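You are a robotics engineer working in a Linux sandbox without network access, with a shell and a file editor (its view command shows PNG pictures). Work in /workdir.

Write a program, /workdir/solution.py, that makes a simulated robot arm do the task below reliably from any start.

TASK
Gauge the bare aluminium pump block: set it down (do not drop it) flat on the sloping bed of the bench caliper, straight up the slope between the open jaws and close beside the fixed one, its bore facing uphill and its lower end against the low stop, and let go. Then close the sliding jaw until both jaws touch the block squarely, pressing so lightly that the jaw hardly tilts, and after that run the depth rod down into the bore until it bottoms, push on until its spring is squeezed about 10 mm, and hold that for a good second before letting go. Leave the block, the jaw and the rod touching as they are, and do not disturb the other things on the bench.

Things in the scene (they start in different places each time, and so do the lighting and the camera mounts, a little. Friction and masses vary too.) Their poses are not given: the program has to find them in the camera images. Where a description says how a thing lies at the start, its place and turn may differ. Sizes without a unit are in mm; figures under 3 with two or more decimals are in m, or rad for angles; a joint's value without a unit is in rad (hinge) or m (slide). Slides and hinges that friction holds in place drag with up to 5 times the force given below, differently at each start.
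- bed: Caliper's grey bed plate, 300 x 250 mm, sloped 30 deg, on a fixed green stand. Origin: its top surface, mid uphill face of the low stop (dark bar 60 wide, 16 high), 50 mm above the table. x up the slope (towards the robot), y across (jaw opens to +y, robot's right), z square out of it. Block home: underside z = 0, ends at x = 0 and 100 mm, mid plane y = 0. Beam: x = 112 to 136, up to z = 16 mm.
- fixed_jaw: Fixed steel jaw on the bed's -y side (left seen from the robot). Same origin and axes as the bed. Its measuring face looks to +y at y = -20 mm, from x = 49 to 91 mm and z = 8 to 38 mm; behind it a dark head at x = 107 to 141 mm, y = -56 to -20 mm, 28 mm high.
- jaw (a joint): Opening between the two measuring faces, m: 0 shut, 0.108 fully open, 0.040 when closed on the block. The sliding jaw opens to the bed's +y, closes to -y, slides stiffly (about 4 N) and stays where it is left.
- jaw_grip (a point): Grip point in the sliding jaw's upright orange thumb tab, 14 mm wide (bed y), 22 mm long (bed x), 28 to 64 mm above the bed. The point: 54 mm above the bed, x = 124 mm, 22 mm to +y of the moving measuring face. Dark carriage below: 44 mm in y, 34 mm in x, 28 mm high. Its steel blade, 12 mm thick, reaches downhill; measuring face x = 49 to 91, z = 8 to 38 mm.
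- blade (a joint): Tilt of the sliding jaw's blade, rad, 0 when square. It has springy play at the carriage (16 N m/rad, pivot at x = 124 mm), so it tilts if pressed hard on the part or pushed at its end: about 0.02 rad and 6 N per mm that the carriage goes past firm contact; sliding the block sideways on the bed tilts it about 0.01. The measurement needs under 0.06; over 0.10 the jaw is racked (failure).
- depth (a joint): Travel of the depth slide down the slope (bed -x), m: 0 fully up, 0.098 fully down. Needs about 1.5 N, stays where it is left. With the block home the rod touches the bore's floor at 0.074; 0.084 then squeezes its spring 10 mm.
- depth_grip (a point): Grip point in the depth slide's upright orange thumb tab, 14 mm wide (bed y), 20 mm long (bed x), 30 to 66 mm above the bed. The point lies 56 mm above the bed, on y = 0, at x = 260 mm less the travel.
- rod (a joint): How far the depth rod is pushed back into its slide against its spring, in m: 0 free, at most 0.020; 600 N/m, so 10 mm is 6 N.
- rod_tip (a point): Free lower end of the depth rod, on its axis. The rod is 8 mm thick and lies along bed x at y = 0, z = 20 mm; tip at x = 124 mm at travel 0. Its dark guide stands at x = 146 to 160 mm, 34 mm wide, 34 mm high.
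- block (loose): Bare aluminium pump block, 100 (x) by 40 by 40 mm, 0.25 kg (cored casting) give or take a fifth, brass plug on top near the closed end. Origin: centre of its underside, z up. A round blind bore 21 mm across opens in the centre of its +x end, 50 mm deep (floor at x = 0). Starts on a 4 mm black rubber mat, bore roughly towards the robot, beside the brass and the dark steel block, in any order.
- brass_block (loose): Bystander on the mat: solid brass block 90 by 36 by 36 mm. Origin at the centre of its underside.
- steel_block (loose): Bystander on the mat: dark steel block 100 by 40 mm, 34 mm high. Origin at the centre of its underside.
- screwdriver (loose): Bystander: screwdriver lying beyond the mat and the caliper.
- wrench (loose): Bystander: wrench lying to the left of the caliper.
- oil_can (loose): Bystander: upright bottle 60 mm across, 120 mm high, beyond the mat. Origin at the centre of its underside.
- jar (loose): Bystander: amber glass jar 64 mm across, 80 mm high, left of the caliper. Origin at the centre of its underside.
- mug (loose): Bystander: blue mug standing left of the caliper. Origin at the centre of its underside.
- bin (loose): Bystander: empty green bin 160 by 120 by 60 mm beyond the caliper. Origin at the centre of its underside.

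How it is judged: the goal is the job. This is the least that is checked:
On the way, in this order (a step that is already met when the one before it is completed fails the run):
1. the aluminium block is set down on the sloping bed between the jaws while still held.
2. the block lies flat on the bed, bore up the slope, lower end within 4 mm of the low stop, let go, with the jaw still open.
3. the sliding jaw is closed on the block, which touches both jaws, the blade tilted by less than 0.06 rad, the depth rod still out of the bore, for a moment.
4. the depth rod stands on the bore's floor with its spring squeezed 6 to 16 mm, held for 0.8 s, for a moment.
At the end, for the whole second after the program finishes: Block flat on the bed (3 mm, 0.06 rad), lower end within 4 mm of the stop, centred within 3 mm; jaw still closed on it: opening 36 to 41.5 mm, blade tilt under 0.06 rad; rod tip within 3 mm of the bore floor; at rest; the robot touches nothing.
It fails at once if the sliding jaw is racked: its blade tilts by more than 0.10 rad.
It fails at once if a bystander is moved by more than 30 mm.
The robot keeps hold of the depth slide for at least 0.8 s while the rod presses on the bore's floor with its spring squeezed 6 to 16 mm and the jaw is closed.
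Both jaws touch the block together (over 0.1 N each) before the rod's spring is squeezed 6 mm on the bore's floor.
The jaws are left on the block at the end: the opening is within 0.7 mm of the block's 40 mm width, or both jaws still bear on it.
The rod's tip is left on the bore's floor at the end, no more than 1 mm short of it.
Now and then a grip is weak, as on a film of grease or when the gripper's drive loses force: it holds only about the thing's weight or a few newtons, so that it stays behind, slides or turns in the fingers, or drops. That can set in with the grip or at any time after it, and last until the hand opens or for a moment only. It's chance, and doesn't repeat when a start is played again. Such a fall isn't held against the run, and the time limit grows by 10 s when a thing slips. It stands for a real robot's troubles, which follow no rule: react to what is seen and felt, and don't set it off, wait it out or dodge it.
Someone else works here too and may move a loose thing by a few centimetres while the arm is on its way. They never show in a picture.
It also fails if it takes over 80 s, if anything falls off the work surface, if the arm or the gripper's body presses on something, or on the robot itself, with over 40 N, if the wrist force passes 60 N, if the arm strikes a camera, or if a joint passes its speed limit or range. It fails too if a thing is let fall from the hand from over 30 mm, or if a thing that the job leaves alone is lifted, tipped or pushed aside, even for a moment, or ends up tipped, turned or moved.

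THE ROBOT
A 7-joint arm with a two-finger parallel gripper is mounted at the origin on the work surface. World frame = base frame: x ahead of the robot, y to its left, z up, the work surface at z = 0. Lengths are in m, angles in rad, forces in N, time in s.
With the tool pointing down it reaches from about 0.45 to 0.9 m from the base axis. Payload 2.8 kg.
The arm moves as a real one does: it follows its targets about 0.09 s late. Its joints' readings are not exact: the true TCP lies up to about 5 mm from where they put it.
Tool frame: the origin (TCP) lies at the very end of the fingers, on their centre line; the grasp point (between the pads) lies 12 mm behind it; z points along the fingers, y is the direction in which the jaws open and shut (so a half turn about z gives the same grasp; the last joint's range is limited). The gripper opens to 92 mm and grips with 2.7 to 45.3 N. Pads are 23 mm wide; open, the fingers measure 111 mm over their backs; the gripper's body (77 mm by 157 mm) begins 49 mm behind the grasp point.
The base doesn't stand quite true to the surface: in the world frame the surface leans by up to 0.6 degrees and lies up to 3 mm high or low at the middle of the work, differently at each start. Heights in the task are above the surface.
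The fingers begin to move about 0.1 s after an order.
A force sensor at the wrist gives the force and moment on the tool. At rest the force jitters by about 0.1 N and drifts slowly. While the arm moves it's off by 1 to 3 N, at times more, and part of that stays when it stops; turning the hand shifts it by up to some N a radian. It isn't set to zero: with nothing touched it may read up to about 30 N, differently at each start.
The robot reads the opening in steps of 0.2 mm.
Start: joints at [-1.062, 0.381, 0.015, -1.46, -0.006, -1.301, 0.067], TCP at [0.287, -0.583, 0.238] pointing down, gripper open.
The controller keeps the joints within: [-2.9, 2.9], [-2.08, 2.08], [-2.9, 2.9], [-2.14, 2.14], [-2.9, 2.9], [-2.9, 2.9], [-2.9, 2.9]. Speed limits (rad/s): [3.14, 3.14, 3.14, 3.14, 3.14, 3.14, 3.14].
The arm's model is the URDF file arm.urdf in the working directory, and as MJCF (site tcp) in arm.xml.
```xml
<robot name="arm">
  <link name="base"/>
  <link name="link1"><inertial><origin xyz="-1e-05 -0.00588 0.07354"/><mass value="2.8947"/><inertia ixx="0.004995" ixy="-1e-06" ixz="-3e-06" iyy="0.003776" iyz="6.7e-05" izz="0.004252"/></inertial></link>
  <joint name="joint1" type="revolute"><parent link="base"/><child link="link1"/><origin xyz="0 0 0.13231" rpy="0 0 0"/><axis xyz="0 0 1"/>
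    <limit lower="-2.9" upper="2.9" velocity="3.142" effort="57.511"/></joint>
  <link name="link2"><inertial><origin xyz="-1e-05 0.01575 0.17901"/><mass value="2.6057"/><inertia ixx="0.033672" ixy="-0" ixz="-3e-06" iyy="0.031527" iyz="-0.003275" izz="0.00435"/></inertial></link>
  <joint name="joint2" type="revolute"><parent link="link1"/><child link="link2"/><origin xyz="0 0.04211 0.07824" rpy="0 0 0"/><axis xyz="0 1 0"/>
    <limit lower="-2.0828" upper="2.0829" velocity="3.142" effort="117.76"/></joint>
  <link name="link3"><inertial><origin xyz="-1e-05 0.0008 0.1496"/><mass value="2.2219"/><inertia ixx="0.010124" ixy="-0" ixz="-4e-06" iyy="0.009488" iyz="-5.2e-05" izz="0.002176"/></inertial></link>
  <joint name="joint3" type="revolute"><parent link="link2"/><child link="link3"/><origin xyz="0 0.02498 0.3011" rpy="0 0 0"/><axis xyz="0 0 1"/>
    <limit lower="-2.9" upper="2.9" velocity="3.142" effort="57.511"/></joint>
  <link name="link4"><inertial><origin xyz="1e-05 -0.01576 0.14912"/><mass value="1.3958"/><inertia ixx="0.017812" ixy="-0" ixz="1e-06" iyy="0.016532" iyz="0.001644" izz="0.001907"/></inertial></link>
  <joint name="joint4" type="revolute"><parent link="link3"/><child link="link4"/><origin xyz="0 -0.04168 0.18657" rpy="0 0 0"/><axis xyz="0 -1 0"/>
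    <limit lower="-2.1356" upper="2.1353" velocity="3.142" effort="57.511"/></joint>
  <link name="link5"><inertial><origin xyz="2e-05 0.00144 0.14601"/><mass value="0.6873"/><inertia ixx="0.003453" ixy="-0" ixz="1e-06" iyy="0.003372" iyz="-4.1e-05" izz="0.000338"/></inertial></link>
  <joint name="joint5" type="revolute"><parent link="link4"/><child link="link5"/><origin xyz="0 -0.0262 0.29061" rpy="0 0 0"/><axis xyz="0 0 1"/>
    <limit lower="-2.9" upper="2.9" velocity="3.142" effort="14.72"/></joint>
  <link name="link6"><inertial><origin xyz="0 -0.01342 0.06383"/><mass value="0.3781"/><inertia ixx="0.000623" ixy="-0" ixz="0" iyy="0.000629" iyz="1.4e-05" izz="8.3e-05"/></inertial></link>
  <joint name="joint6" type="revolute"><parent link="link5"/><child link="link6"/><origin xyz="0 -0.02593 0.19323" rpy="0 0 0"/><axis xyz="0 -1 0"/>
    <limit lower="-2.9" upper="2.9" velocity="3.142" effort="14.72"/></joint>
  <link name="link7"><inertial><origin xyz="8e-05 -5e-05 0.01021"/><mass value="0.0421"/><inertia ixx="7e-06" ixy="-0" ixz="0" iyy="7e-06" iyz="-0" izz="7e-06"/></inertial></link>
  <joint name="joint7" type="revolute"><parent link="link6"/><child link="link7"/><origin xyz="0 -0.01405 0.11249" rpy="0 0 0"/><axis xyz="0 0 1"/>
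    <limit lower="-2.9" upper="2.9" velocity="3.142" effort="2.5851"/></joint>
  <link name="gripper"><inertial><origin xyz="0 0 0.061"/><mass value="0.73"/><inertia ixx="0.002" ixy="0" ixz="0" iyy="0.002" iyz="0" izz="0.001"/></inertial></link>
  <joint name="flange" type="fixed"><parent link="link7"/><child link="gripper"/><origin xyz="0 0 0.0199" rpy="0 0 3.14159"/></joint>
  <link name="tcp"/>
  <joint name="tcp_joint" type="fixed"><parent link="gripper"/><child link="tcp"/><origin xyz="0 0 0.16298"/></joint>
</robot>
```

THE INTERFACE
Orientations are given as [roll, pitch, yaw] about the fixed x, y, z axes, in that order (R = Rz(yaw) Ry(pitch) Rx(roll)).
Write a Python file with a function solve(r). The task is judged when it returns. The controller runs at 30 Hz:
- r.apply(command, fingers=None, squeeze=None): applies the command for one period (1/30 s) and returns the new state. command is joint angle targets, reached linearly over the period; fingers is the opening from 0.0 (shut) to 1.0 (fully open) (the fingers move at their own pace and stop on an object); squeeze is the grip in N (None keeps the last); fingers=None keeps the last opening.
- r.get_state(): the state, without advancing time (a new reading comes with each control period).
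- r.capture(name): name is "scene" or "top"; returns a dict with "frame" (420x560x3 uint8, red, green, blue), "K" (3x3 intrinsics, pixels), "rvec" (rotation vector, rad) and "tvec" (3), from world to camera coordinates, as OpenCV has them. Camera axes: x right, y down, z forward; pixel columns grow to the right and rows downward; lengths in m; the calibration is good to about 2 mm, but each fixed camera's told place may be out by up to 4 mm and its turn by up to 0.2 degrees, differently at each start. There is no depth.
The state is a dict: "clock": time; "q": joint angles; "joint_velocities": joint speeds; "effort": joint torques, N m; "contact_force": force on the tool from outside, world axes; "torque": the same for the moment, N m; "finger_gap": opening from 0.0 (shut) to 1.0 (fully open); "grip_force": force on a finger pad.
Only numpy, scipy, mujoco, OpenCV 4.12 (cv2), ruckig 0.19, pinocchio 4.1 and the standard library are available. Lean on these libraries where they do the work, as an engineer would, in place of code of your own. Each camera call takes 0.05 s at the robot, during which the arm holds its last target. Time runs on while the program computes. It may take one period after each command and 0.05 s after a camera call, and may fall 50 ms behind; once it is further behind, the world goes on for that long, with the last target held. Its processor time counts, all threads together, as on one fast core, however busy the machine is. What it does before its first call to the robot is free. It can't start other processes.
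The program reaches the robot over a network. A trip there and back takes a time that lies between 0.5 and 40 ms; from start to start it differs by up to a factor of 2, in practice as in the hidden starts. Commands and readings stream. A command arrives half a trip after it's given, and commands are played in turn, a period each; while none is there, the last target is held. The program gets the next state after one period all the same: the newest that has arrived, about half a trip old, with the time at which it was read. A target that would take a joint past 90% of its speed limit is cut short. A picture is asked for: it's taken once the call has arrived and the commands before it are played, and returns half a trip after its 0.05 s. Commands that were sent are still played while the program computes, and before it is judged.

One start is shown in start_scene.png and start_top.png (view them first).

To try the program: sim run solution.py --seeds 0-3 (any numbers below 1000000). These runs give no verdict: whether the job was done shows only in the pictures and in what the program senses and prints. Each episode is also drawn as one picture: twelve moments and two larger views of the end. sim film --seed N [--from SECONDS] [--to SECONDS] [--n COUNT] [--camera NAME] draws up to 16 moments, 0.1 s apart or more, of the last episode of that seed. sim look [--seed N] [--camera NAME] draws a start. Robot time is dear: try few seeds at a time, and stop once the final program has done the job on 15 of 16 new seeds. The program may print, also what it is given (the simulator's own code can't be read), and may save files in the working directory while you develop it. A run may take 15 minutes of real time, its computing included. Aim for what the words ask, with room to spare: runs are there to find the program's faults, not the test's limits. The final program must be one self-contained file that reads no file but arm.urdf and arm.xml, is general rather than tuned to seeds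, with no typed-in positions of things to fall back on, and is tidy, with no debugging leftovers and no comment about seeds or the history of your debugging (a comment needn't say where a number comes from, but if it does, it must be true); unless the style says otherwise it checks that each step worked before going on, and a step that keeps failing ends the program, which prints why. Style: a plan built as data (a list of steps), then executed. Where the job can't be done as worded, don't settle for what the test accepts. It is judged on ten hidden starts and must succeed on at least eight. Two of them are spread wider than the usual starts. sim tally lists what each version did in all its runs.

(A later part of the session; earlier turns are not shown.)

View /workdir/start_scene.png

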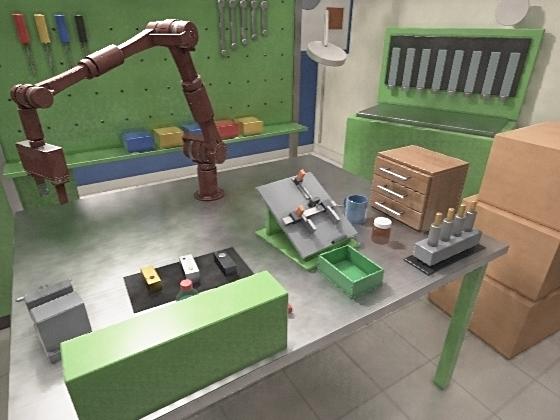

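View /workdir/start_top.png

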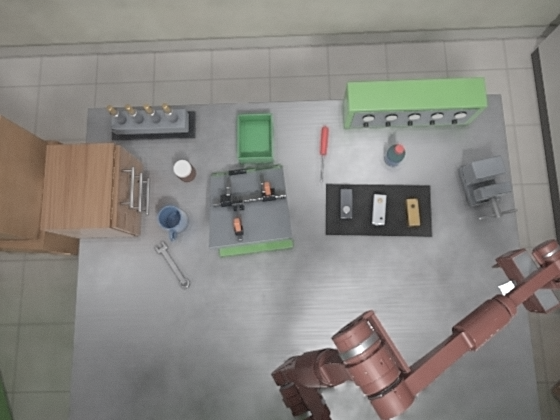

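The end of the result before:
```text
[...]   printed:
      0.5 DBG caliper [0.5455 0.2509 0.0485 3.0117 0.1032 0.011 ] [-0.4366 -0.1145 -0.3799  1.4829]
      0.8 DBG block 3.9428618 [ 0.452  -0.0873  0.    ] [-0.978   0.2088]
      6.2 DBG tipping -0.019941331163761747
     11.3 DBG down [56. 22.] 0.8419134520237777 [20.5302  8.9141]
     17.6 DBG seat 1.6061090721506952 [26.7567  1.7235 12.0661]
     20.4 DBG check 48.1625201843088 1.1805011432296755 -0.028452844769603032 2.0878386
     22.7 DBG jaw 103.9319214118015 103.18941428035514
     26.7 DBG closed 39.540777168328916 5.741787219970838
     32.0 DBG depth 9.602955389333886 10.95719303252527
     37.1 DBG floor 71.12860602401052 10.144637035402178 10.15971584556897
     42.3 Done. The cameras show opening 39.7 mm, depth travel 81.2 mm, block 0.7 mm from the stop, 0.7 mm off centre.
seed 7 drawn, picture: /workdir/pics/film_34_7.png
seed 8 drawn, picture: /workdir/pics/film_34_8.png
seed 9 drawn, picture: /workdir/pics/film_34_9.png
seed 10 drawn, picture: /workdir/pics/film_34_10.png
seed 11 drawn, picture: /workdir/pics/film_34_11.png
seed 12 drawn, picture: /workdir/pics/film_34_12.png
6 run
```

```bash
cd /workdir; python dev/plot.py 9 3.272 15 20; python dev/plot.py 7 3.04 14.3 19.3; cat > dev/chk.py <<'E'
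import sys,pickle; sys.path[:0]=['/workdir']
import solution as S, numpy as np, cv2
def get(s):
    log,caps,marks=pickle.load(open('/workdir/data/r%s.pkl'%s,'rb'))
    class R:
        def get_state(s): return log[0][3]
        def capture(s,n): return [c for m,_,c in caps if m==n][0]
    S.print=lambda *a:None
    j=S.Job(R()); S.find_caliper(j); return j,log,caps,marks
if __name__=='__main__':
  rows=[]
  for s in sys.argv[1:]:
    j,log,caps,marks=get(s); row=[]
    for n,st,c in caps[-3:]:
        v=S.View(c,j.shifts[n]); u=v.project(S.transform(j.bed,(.08,.01,.02))).round()
        im=cv2.resize(cv2.getRectSubPix(c['frame'],(61,61),tuple(u)),None,fx=8,fy=8,interpolation=cv2.INTER_CUBIC)
        for p in v.project(S.block_model(j.bed@S.pose(.05))[0][1]): cv2.circle(im,tuple(((p-u+30.5)*8).astype(int)),2,(255,0,0),-1)
        row.append(im)
    rows.append(np.vstack(row))
  cv2.imwrite('/workdir/pics/z.png',np.hstack(rows)[...,::-1])
E
python dev/chk.py 7 8 9 10
```

View /workdir/pics/p9.png

View /workdir/pics/p7.png

View /workdir/pics/z.png

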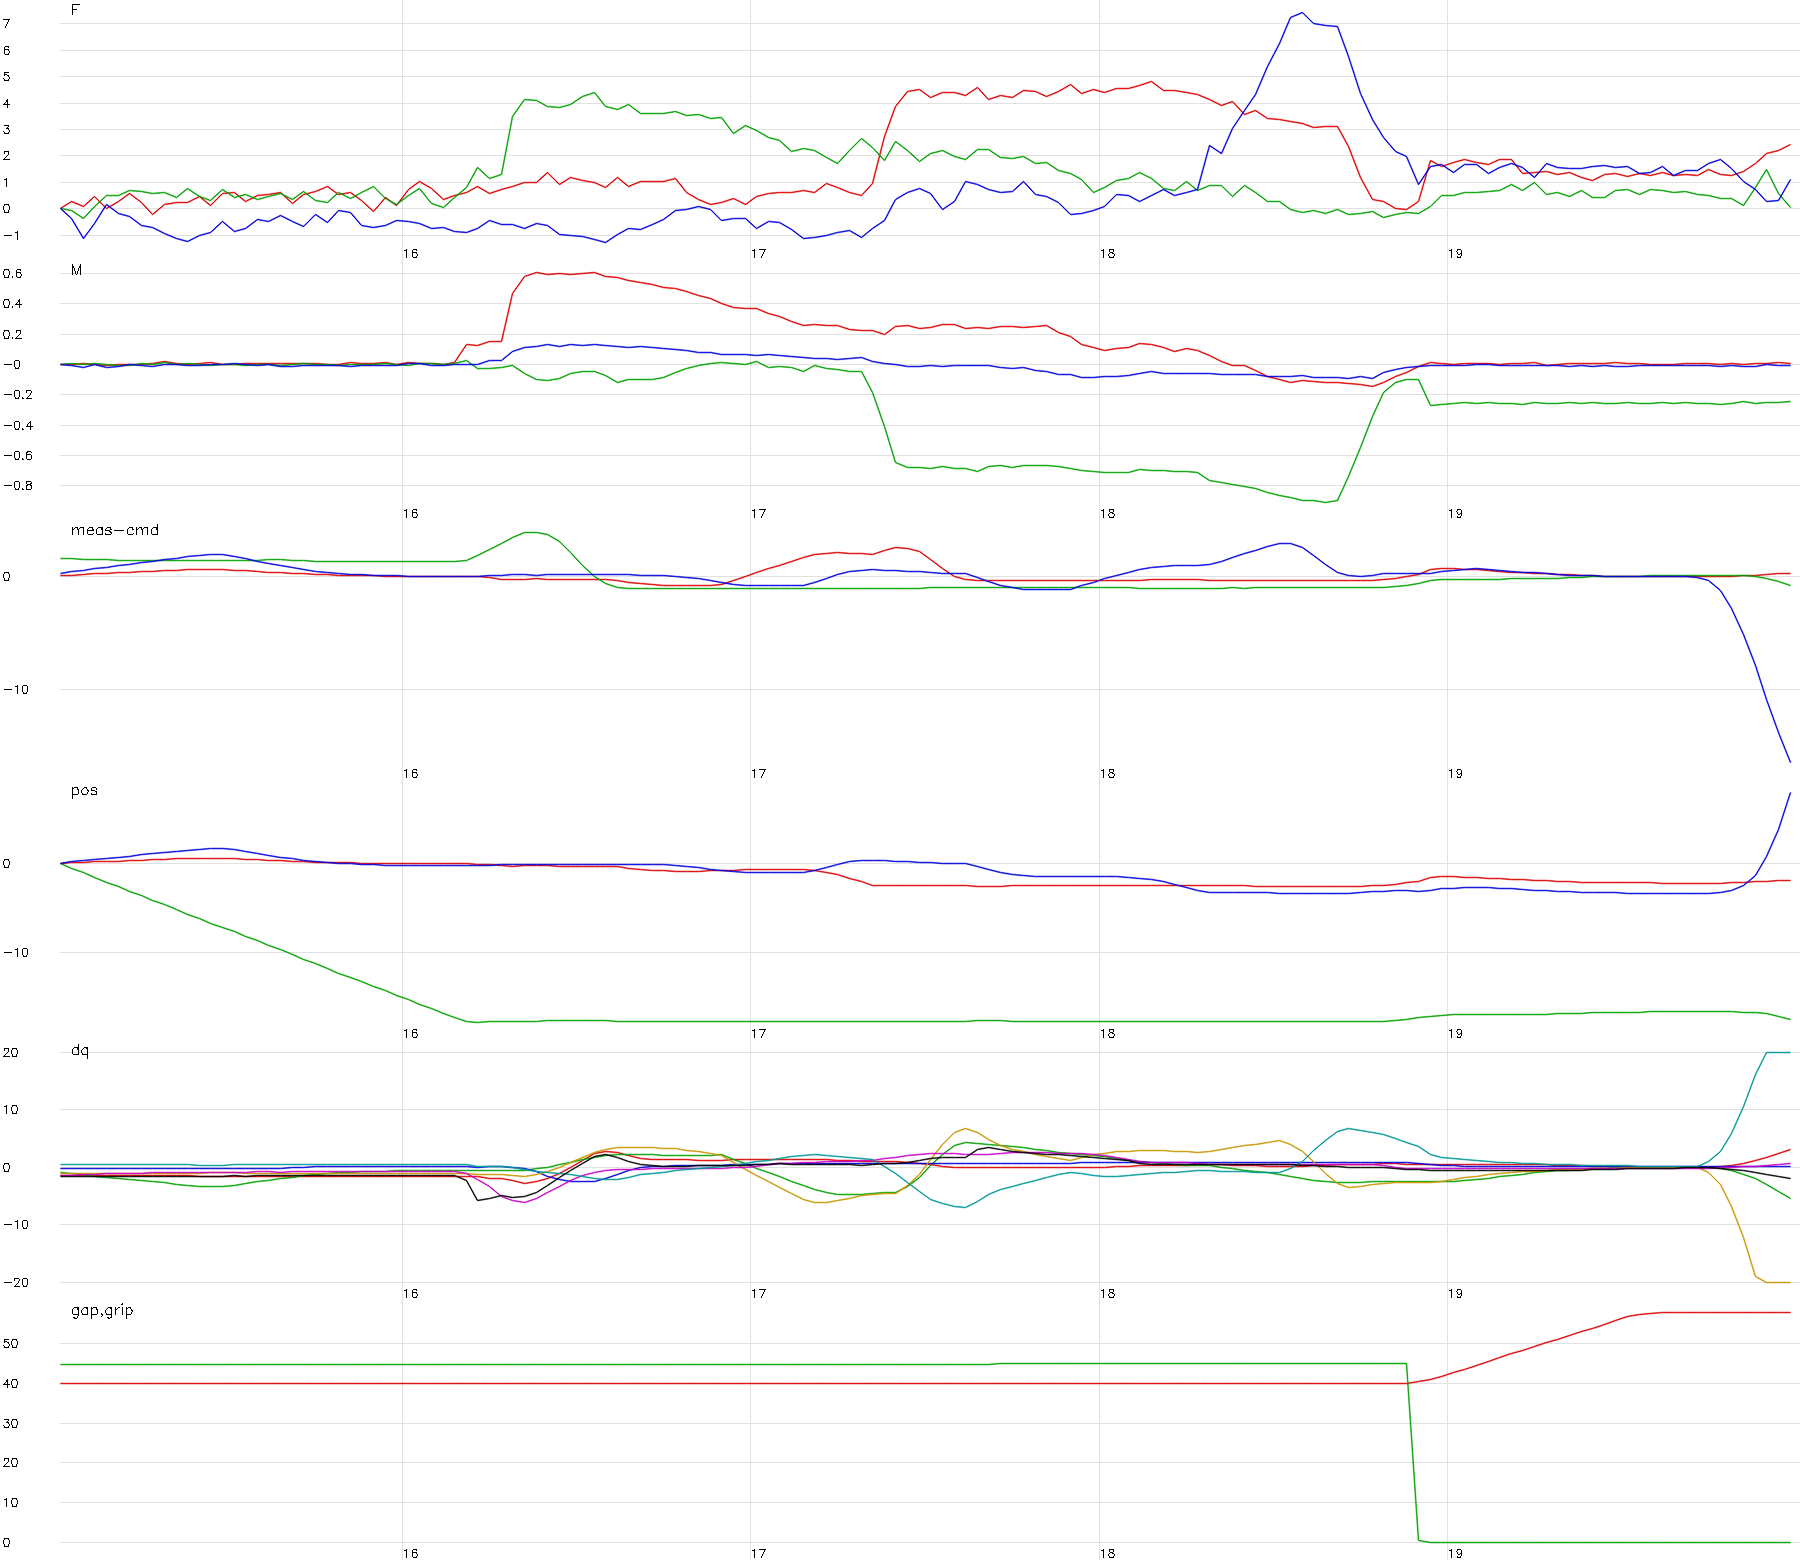

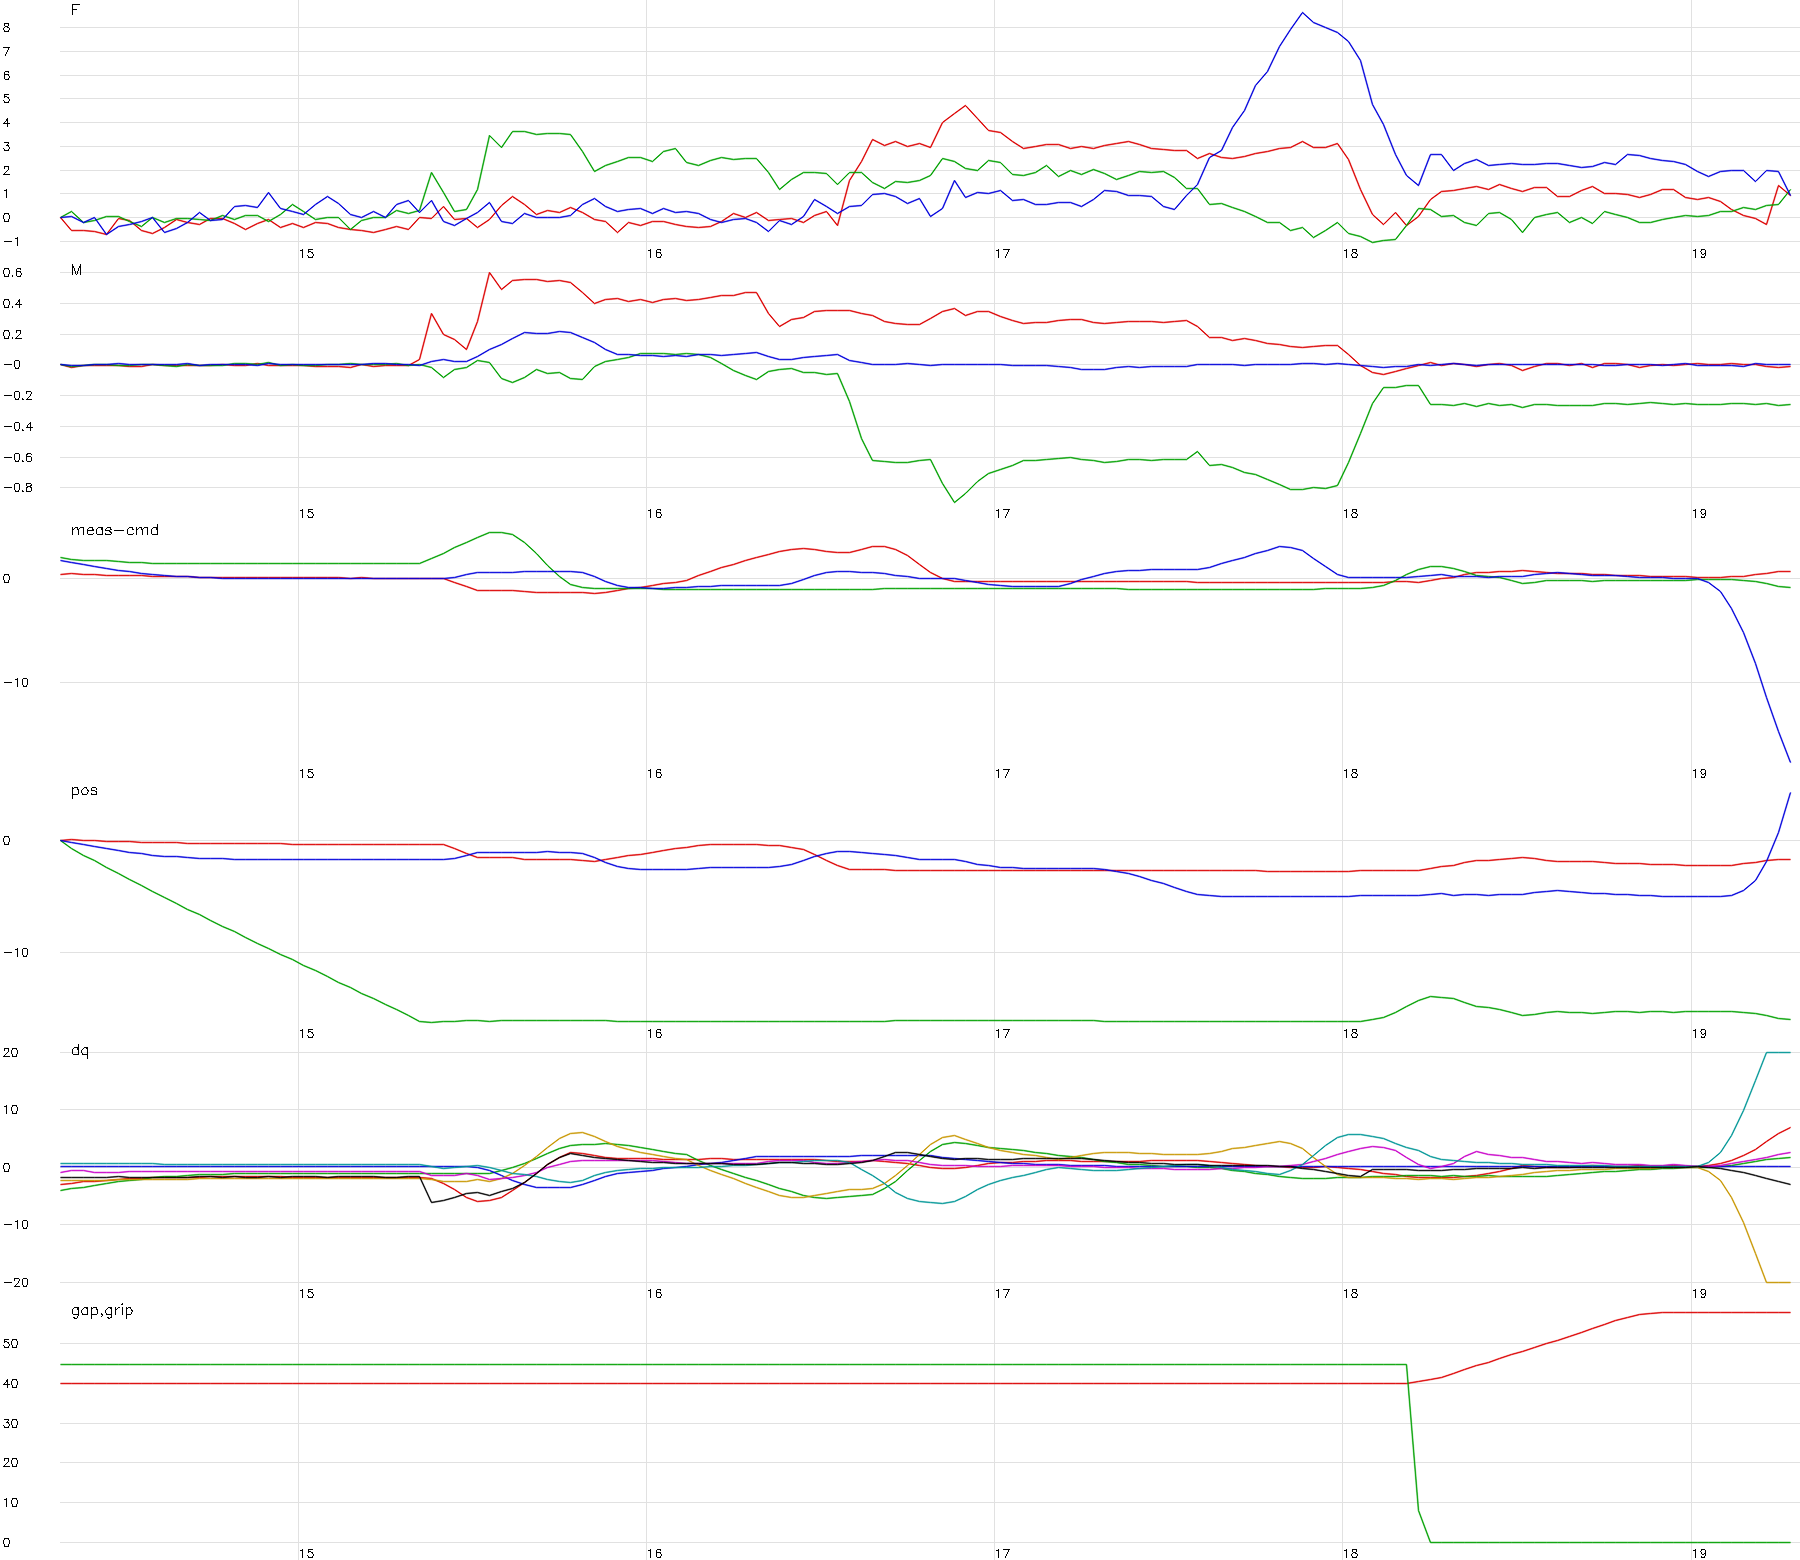

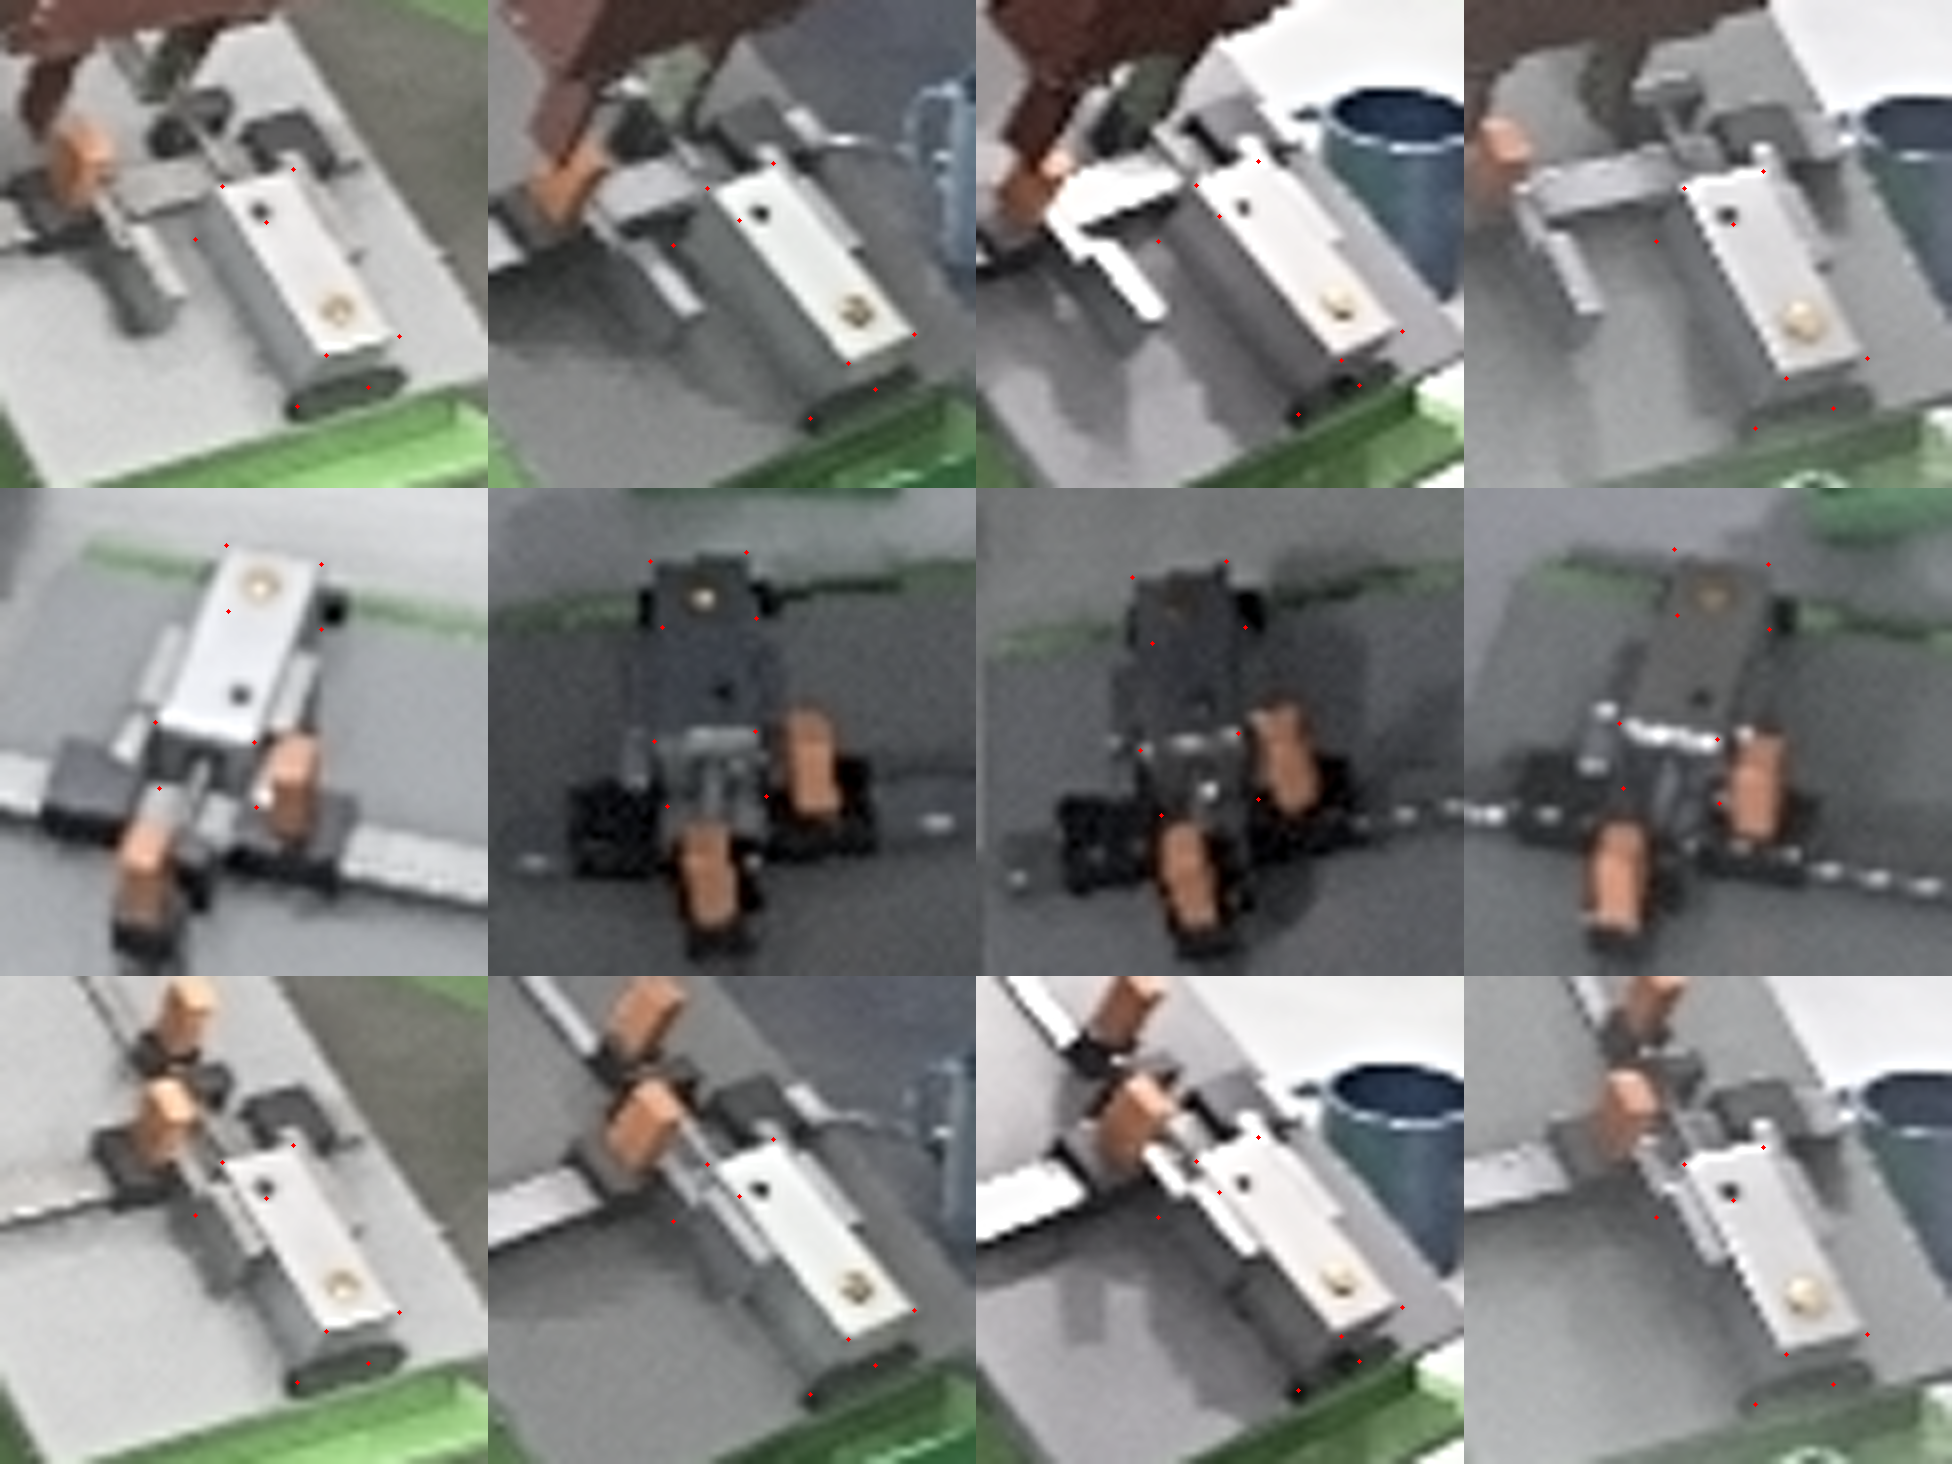

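```bash
cd /workdir; cat > dev/conv.py <<'E'
import sys; sys.path[:0]=['/workdir','/workdir/dev']
import pickle, numpy as np, solution as S, cv2
from multiprocessing import Pool
MM=1e-3; np.set_printoptions(precision=1,suppress=True,linewidth=200); cv2.setNumThreads(1)
def one(a):
    s,mode=a
    log,caps,marks=pickle.load(open('/workdir/data/r%s.pkl'%s,'rb'))
    V=[S.View(c,np.zeros(2)) for n,_,c in caps[:2]]; g=g0=S.guess_caliper(*V)
    k=3 if 'nostand' in mode else 0
    for it in range(3 if 'long' in mode else 1):
        g,sh=S.fit(V,lambda *p:S.caliper_model(S.bed_pose(*p[:4]),*p[4:])[k:],g,np.array([1.5,1.5,1.5,10,1.5,1.5])*MM,(.05,.05,.002,1,.05,.05),1.)
        for v,x in zip(V,sh): v.shift=v.shift+x
    B=S.bed_pose(*g[:4]); out=[]
    for v,(n,_,c) in zip(V,caps[-2:]):
        p,_=S.fit([S.View(c,v.shift)],lambda o,t,x,y:S.caliper_model(B,o,t)+S.block_model(B@S.pose(x,y)),(.04,.08,.05,0),[.0015]*4,[.02]*4); out+=list(p/MM-[40,0,50,0])
    return np.r_[s,out,(g-g0)/MM]
with Pool(4) as P:
    for mode in('','long','nostand','nostand long'):
        print(mode); print(np.array(P.map(one,[(s,mode) for s in range(6,13)])))
E
OMP_NUM_THREADS=1 python dev/conv.py
```

```text

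[[  6.   -0.7  83.2   1.9   0.5   0.5  83.1   0.9   0.1   4.9  -2.1   0.2 -17.   -1.   -0.9]
 [  7.    0.3  78.9   1.2   0.6   3.5  80.2   0.2   1.4   4.9  -2.5   0.4 -26.2   0.7  -3.5]
 [  8.    0.   83.8   0.5   0.4  -0.2  83.5  -0.6  -0.2   5.2  -4.1  -1.4 -22.    4.    5.7]
 [  9.   -2.1  80.5   2.5   0.5   1.5  83.9   2.9   1.5   0.3  -4.7   0.2 -19.7   3.1  12.4]
 [ 10.   -0.4  77.   -0.9   2.8   1.2  76.4   2.9   1.1   3.3  -0.4  -0.1  -5.6   1.8   4.6]
 [ 11.   -1.9  82.9  -0.8  -0.9   1.6  82.9   0.1   0.3   0.3  -3.1  -1.  -12.4   2.    6.5]
 [ 12.   -0.8  81.    4.9   1.2   1.1  81.2   0.6   0.9  -0.1  -4.4  -1.5 -29.9  -4.8   6. ]]
long
[[  6.   -0.8  83.1   1.8   0.4   0.6  82.9   0.9   0.1   5.2  -1.    0.5 -17.1  -1.   -1. ]
 [  7.    0.1  78.9   1.1   0.1   3.8  80.2   0.2   1.6   4.8  -3.1   0.1 -26.7  -2.6  -3.5]
 [  8.   -0.   84.    0.1   0.4  -0.1  83.3  -0.3  -0.4   5.5  -5.   -1.3 -22.2   4.    5.9]
 [  9.   -2.   80.6   2.7   0.5   0.9  85.1   1.5   1.1  -1.9  -5.    0.5 -21.    3.1  13.7]
 [ 10.   -0.5  76.8  -0.9   2.8   1.4  76.3   3.    1.2   3.9   0.1  -0.5  -6.    1.8   4.7]
 [ 11.   -1.8  83.   -1.   -1.    1.5  82.7   0.2   0.1  -0.2  -2.8  -1.6 -12.8   2.    6.4]
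 [ 12.   -0.5  81.4   4.8   0.9   1.   81.    0.7   0.7  -2.1  -3.6  -1.9 -31.   -4.9   6.5]]
nostand
[[  6.   -0.6  83.4   1.3   0.7   1.   83.5   0.5   0.3   3.9  -2.3   0.1 -15.4  -0.9  -0.5]
 [  7.    0.1  79.    1.   -0.3   3.2  79.9   0.5   1.3   5.7  -2.9   0.6 -26.4   0.3  -3.6]
 [  8.   -0.2  83.3   0.8   0.4  -0.2  83.4  -0.1  -0.6   5.6  -4.6  -1.3 -24.7   3.9   5.4]
 [  9.   -1.8  81.2   2.    0.7   1.4  85.2   1.    1.8  -2.6  -3.2   0.1 -18.    3.7  13.8]
 [ 10.   -0.8  76.2  -1.3   2.5   1.2  76.6   2.7   1.    3.8  -0.6  -0.1  -7.7   1.4   4.3]
 [ 11.   -1.9  82.7  -0.8  -0.9   1.6  82.4   0.6   0.2   1.1  -3.1  -1.  -12.9   2.    6.1]
 [ 12.   -0.9  81.1   5.    0.9   0.8  81.1   0.7   0.6   0.2  -4.9  -1.5 -32.2  -5.2   5.9]]
nostand long
[[  6.   -0.8  83.3   1.3   0.4   0.9  83.3   0.5   0.3   3.2  -2.1  -0.  -15.6  -1.   -0.6]
 [  7.    0.   79.    1.   -0.4   3.1  80.    0.5   1.5   5.3  -3.6   0.3 -26.2  -2.7  -3.6]
 [  8.   -0.1  83.8   0.3   0.4  -0.3  83.2  -0.2  -0.8   5.7  -5.2  -1.3 -24.7   3.8   5.6]
 [  9.   -2.   80.7   2.7   0.4   1.4  86.1   0.2   1.7  -3.3  -2.5  -0.3 -20.1   3.5  14.6]
 [ 10.   -1.2  75.9  -2.    3.6   1.1  76.5   2.8   0.8   4.2  -0.5  -0.3 -10.2   1.1   4.5]
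 [ 11.   -1.7  83.1  -1.   -0.9   1.4  82.4   0.7   0.1   0.9  -2.9  -1.3 -12.8   2.1   6.2]
 [ 12.   -0.5  81.4   5.1   1.    0.9  81.1   0.9   0.6  -0.2  -4.   -1.6 -32.1  -5.1   6.6]]
```

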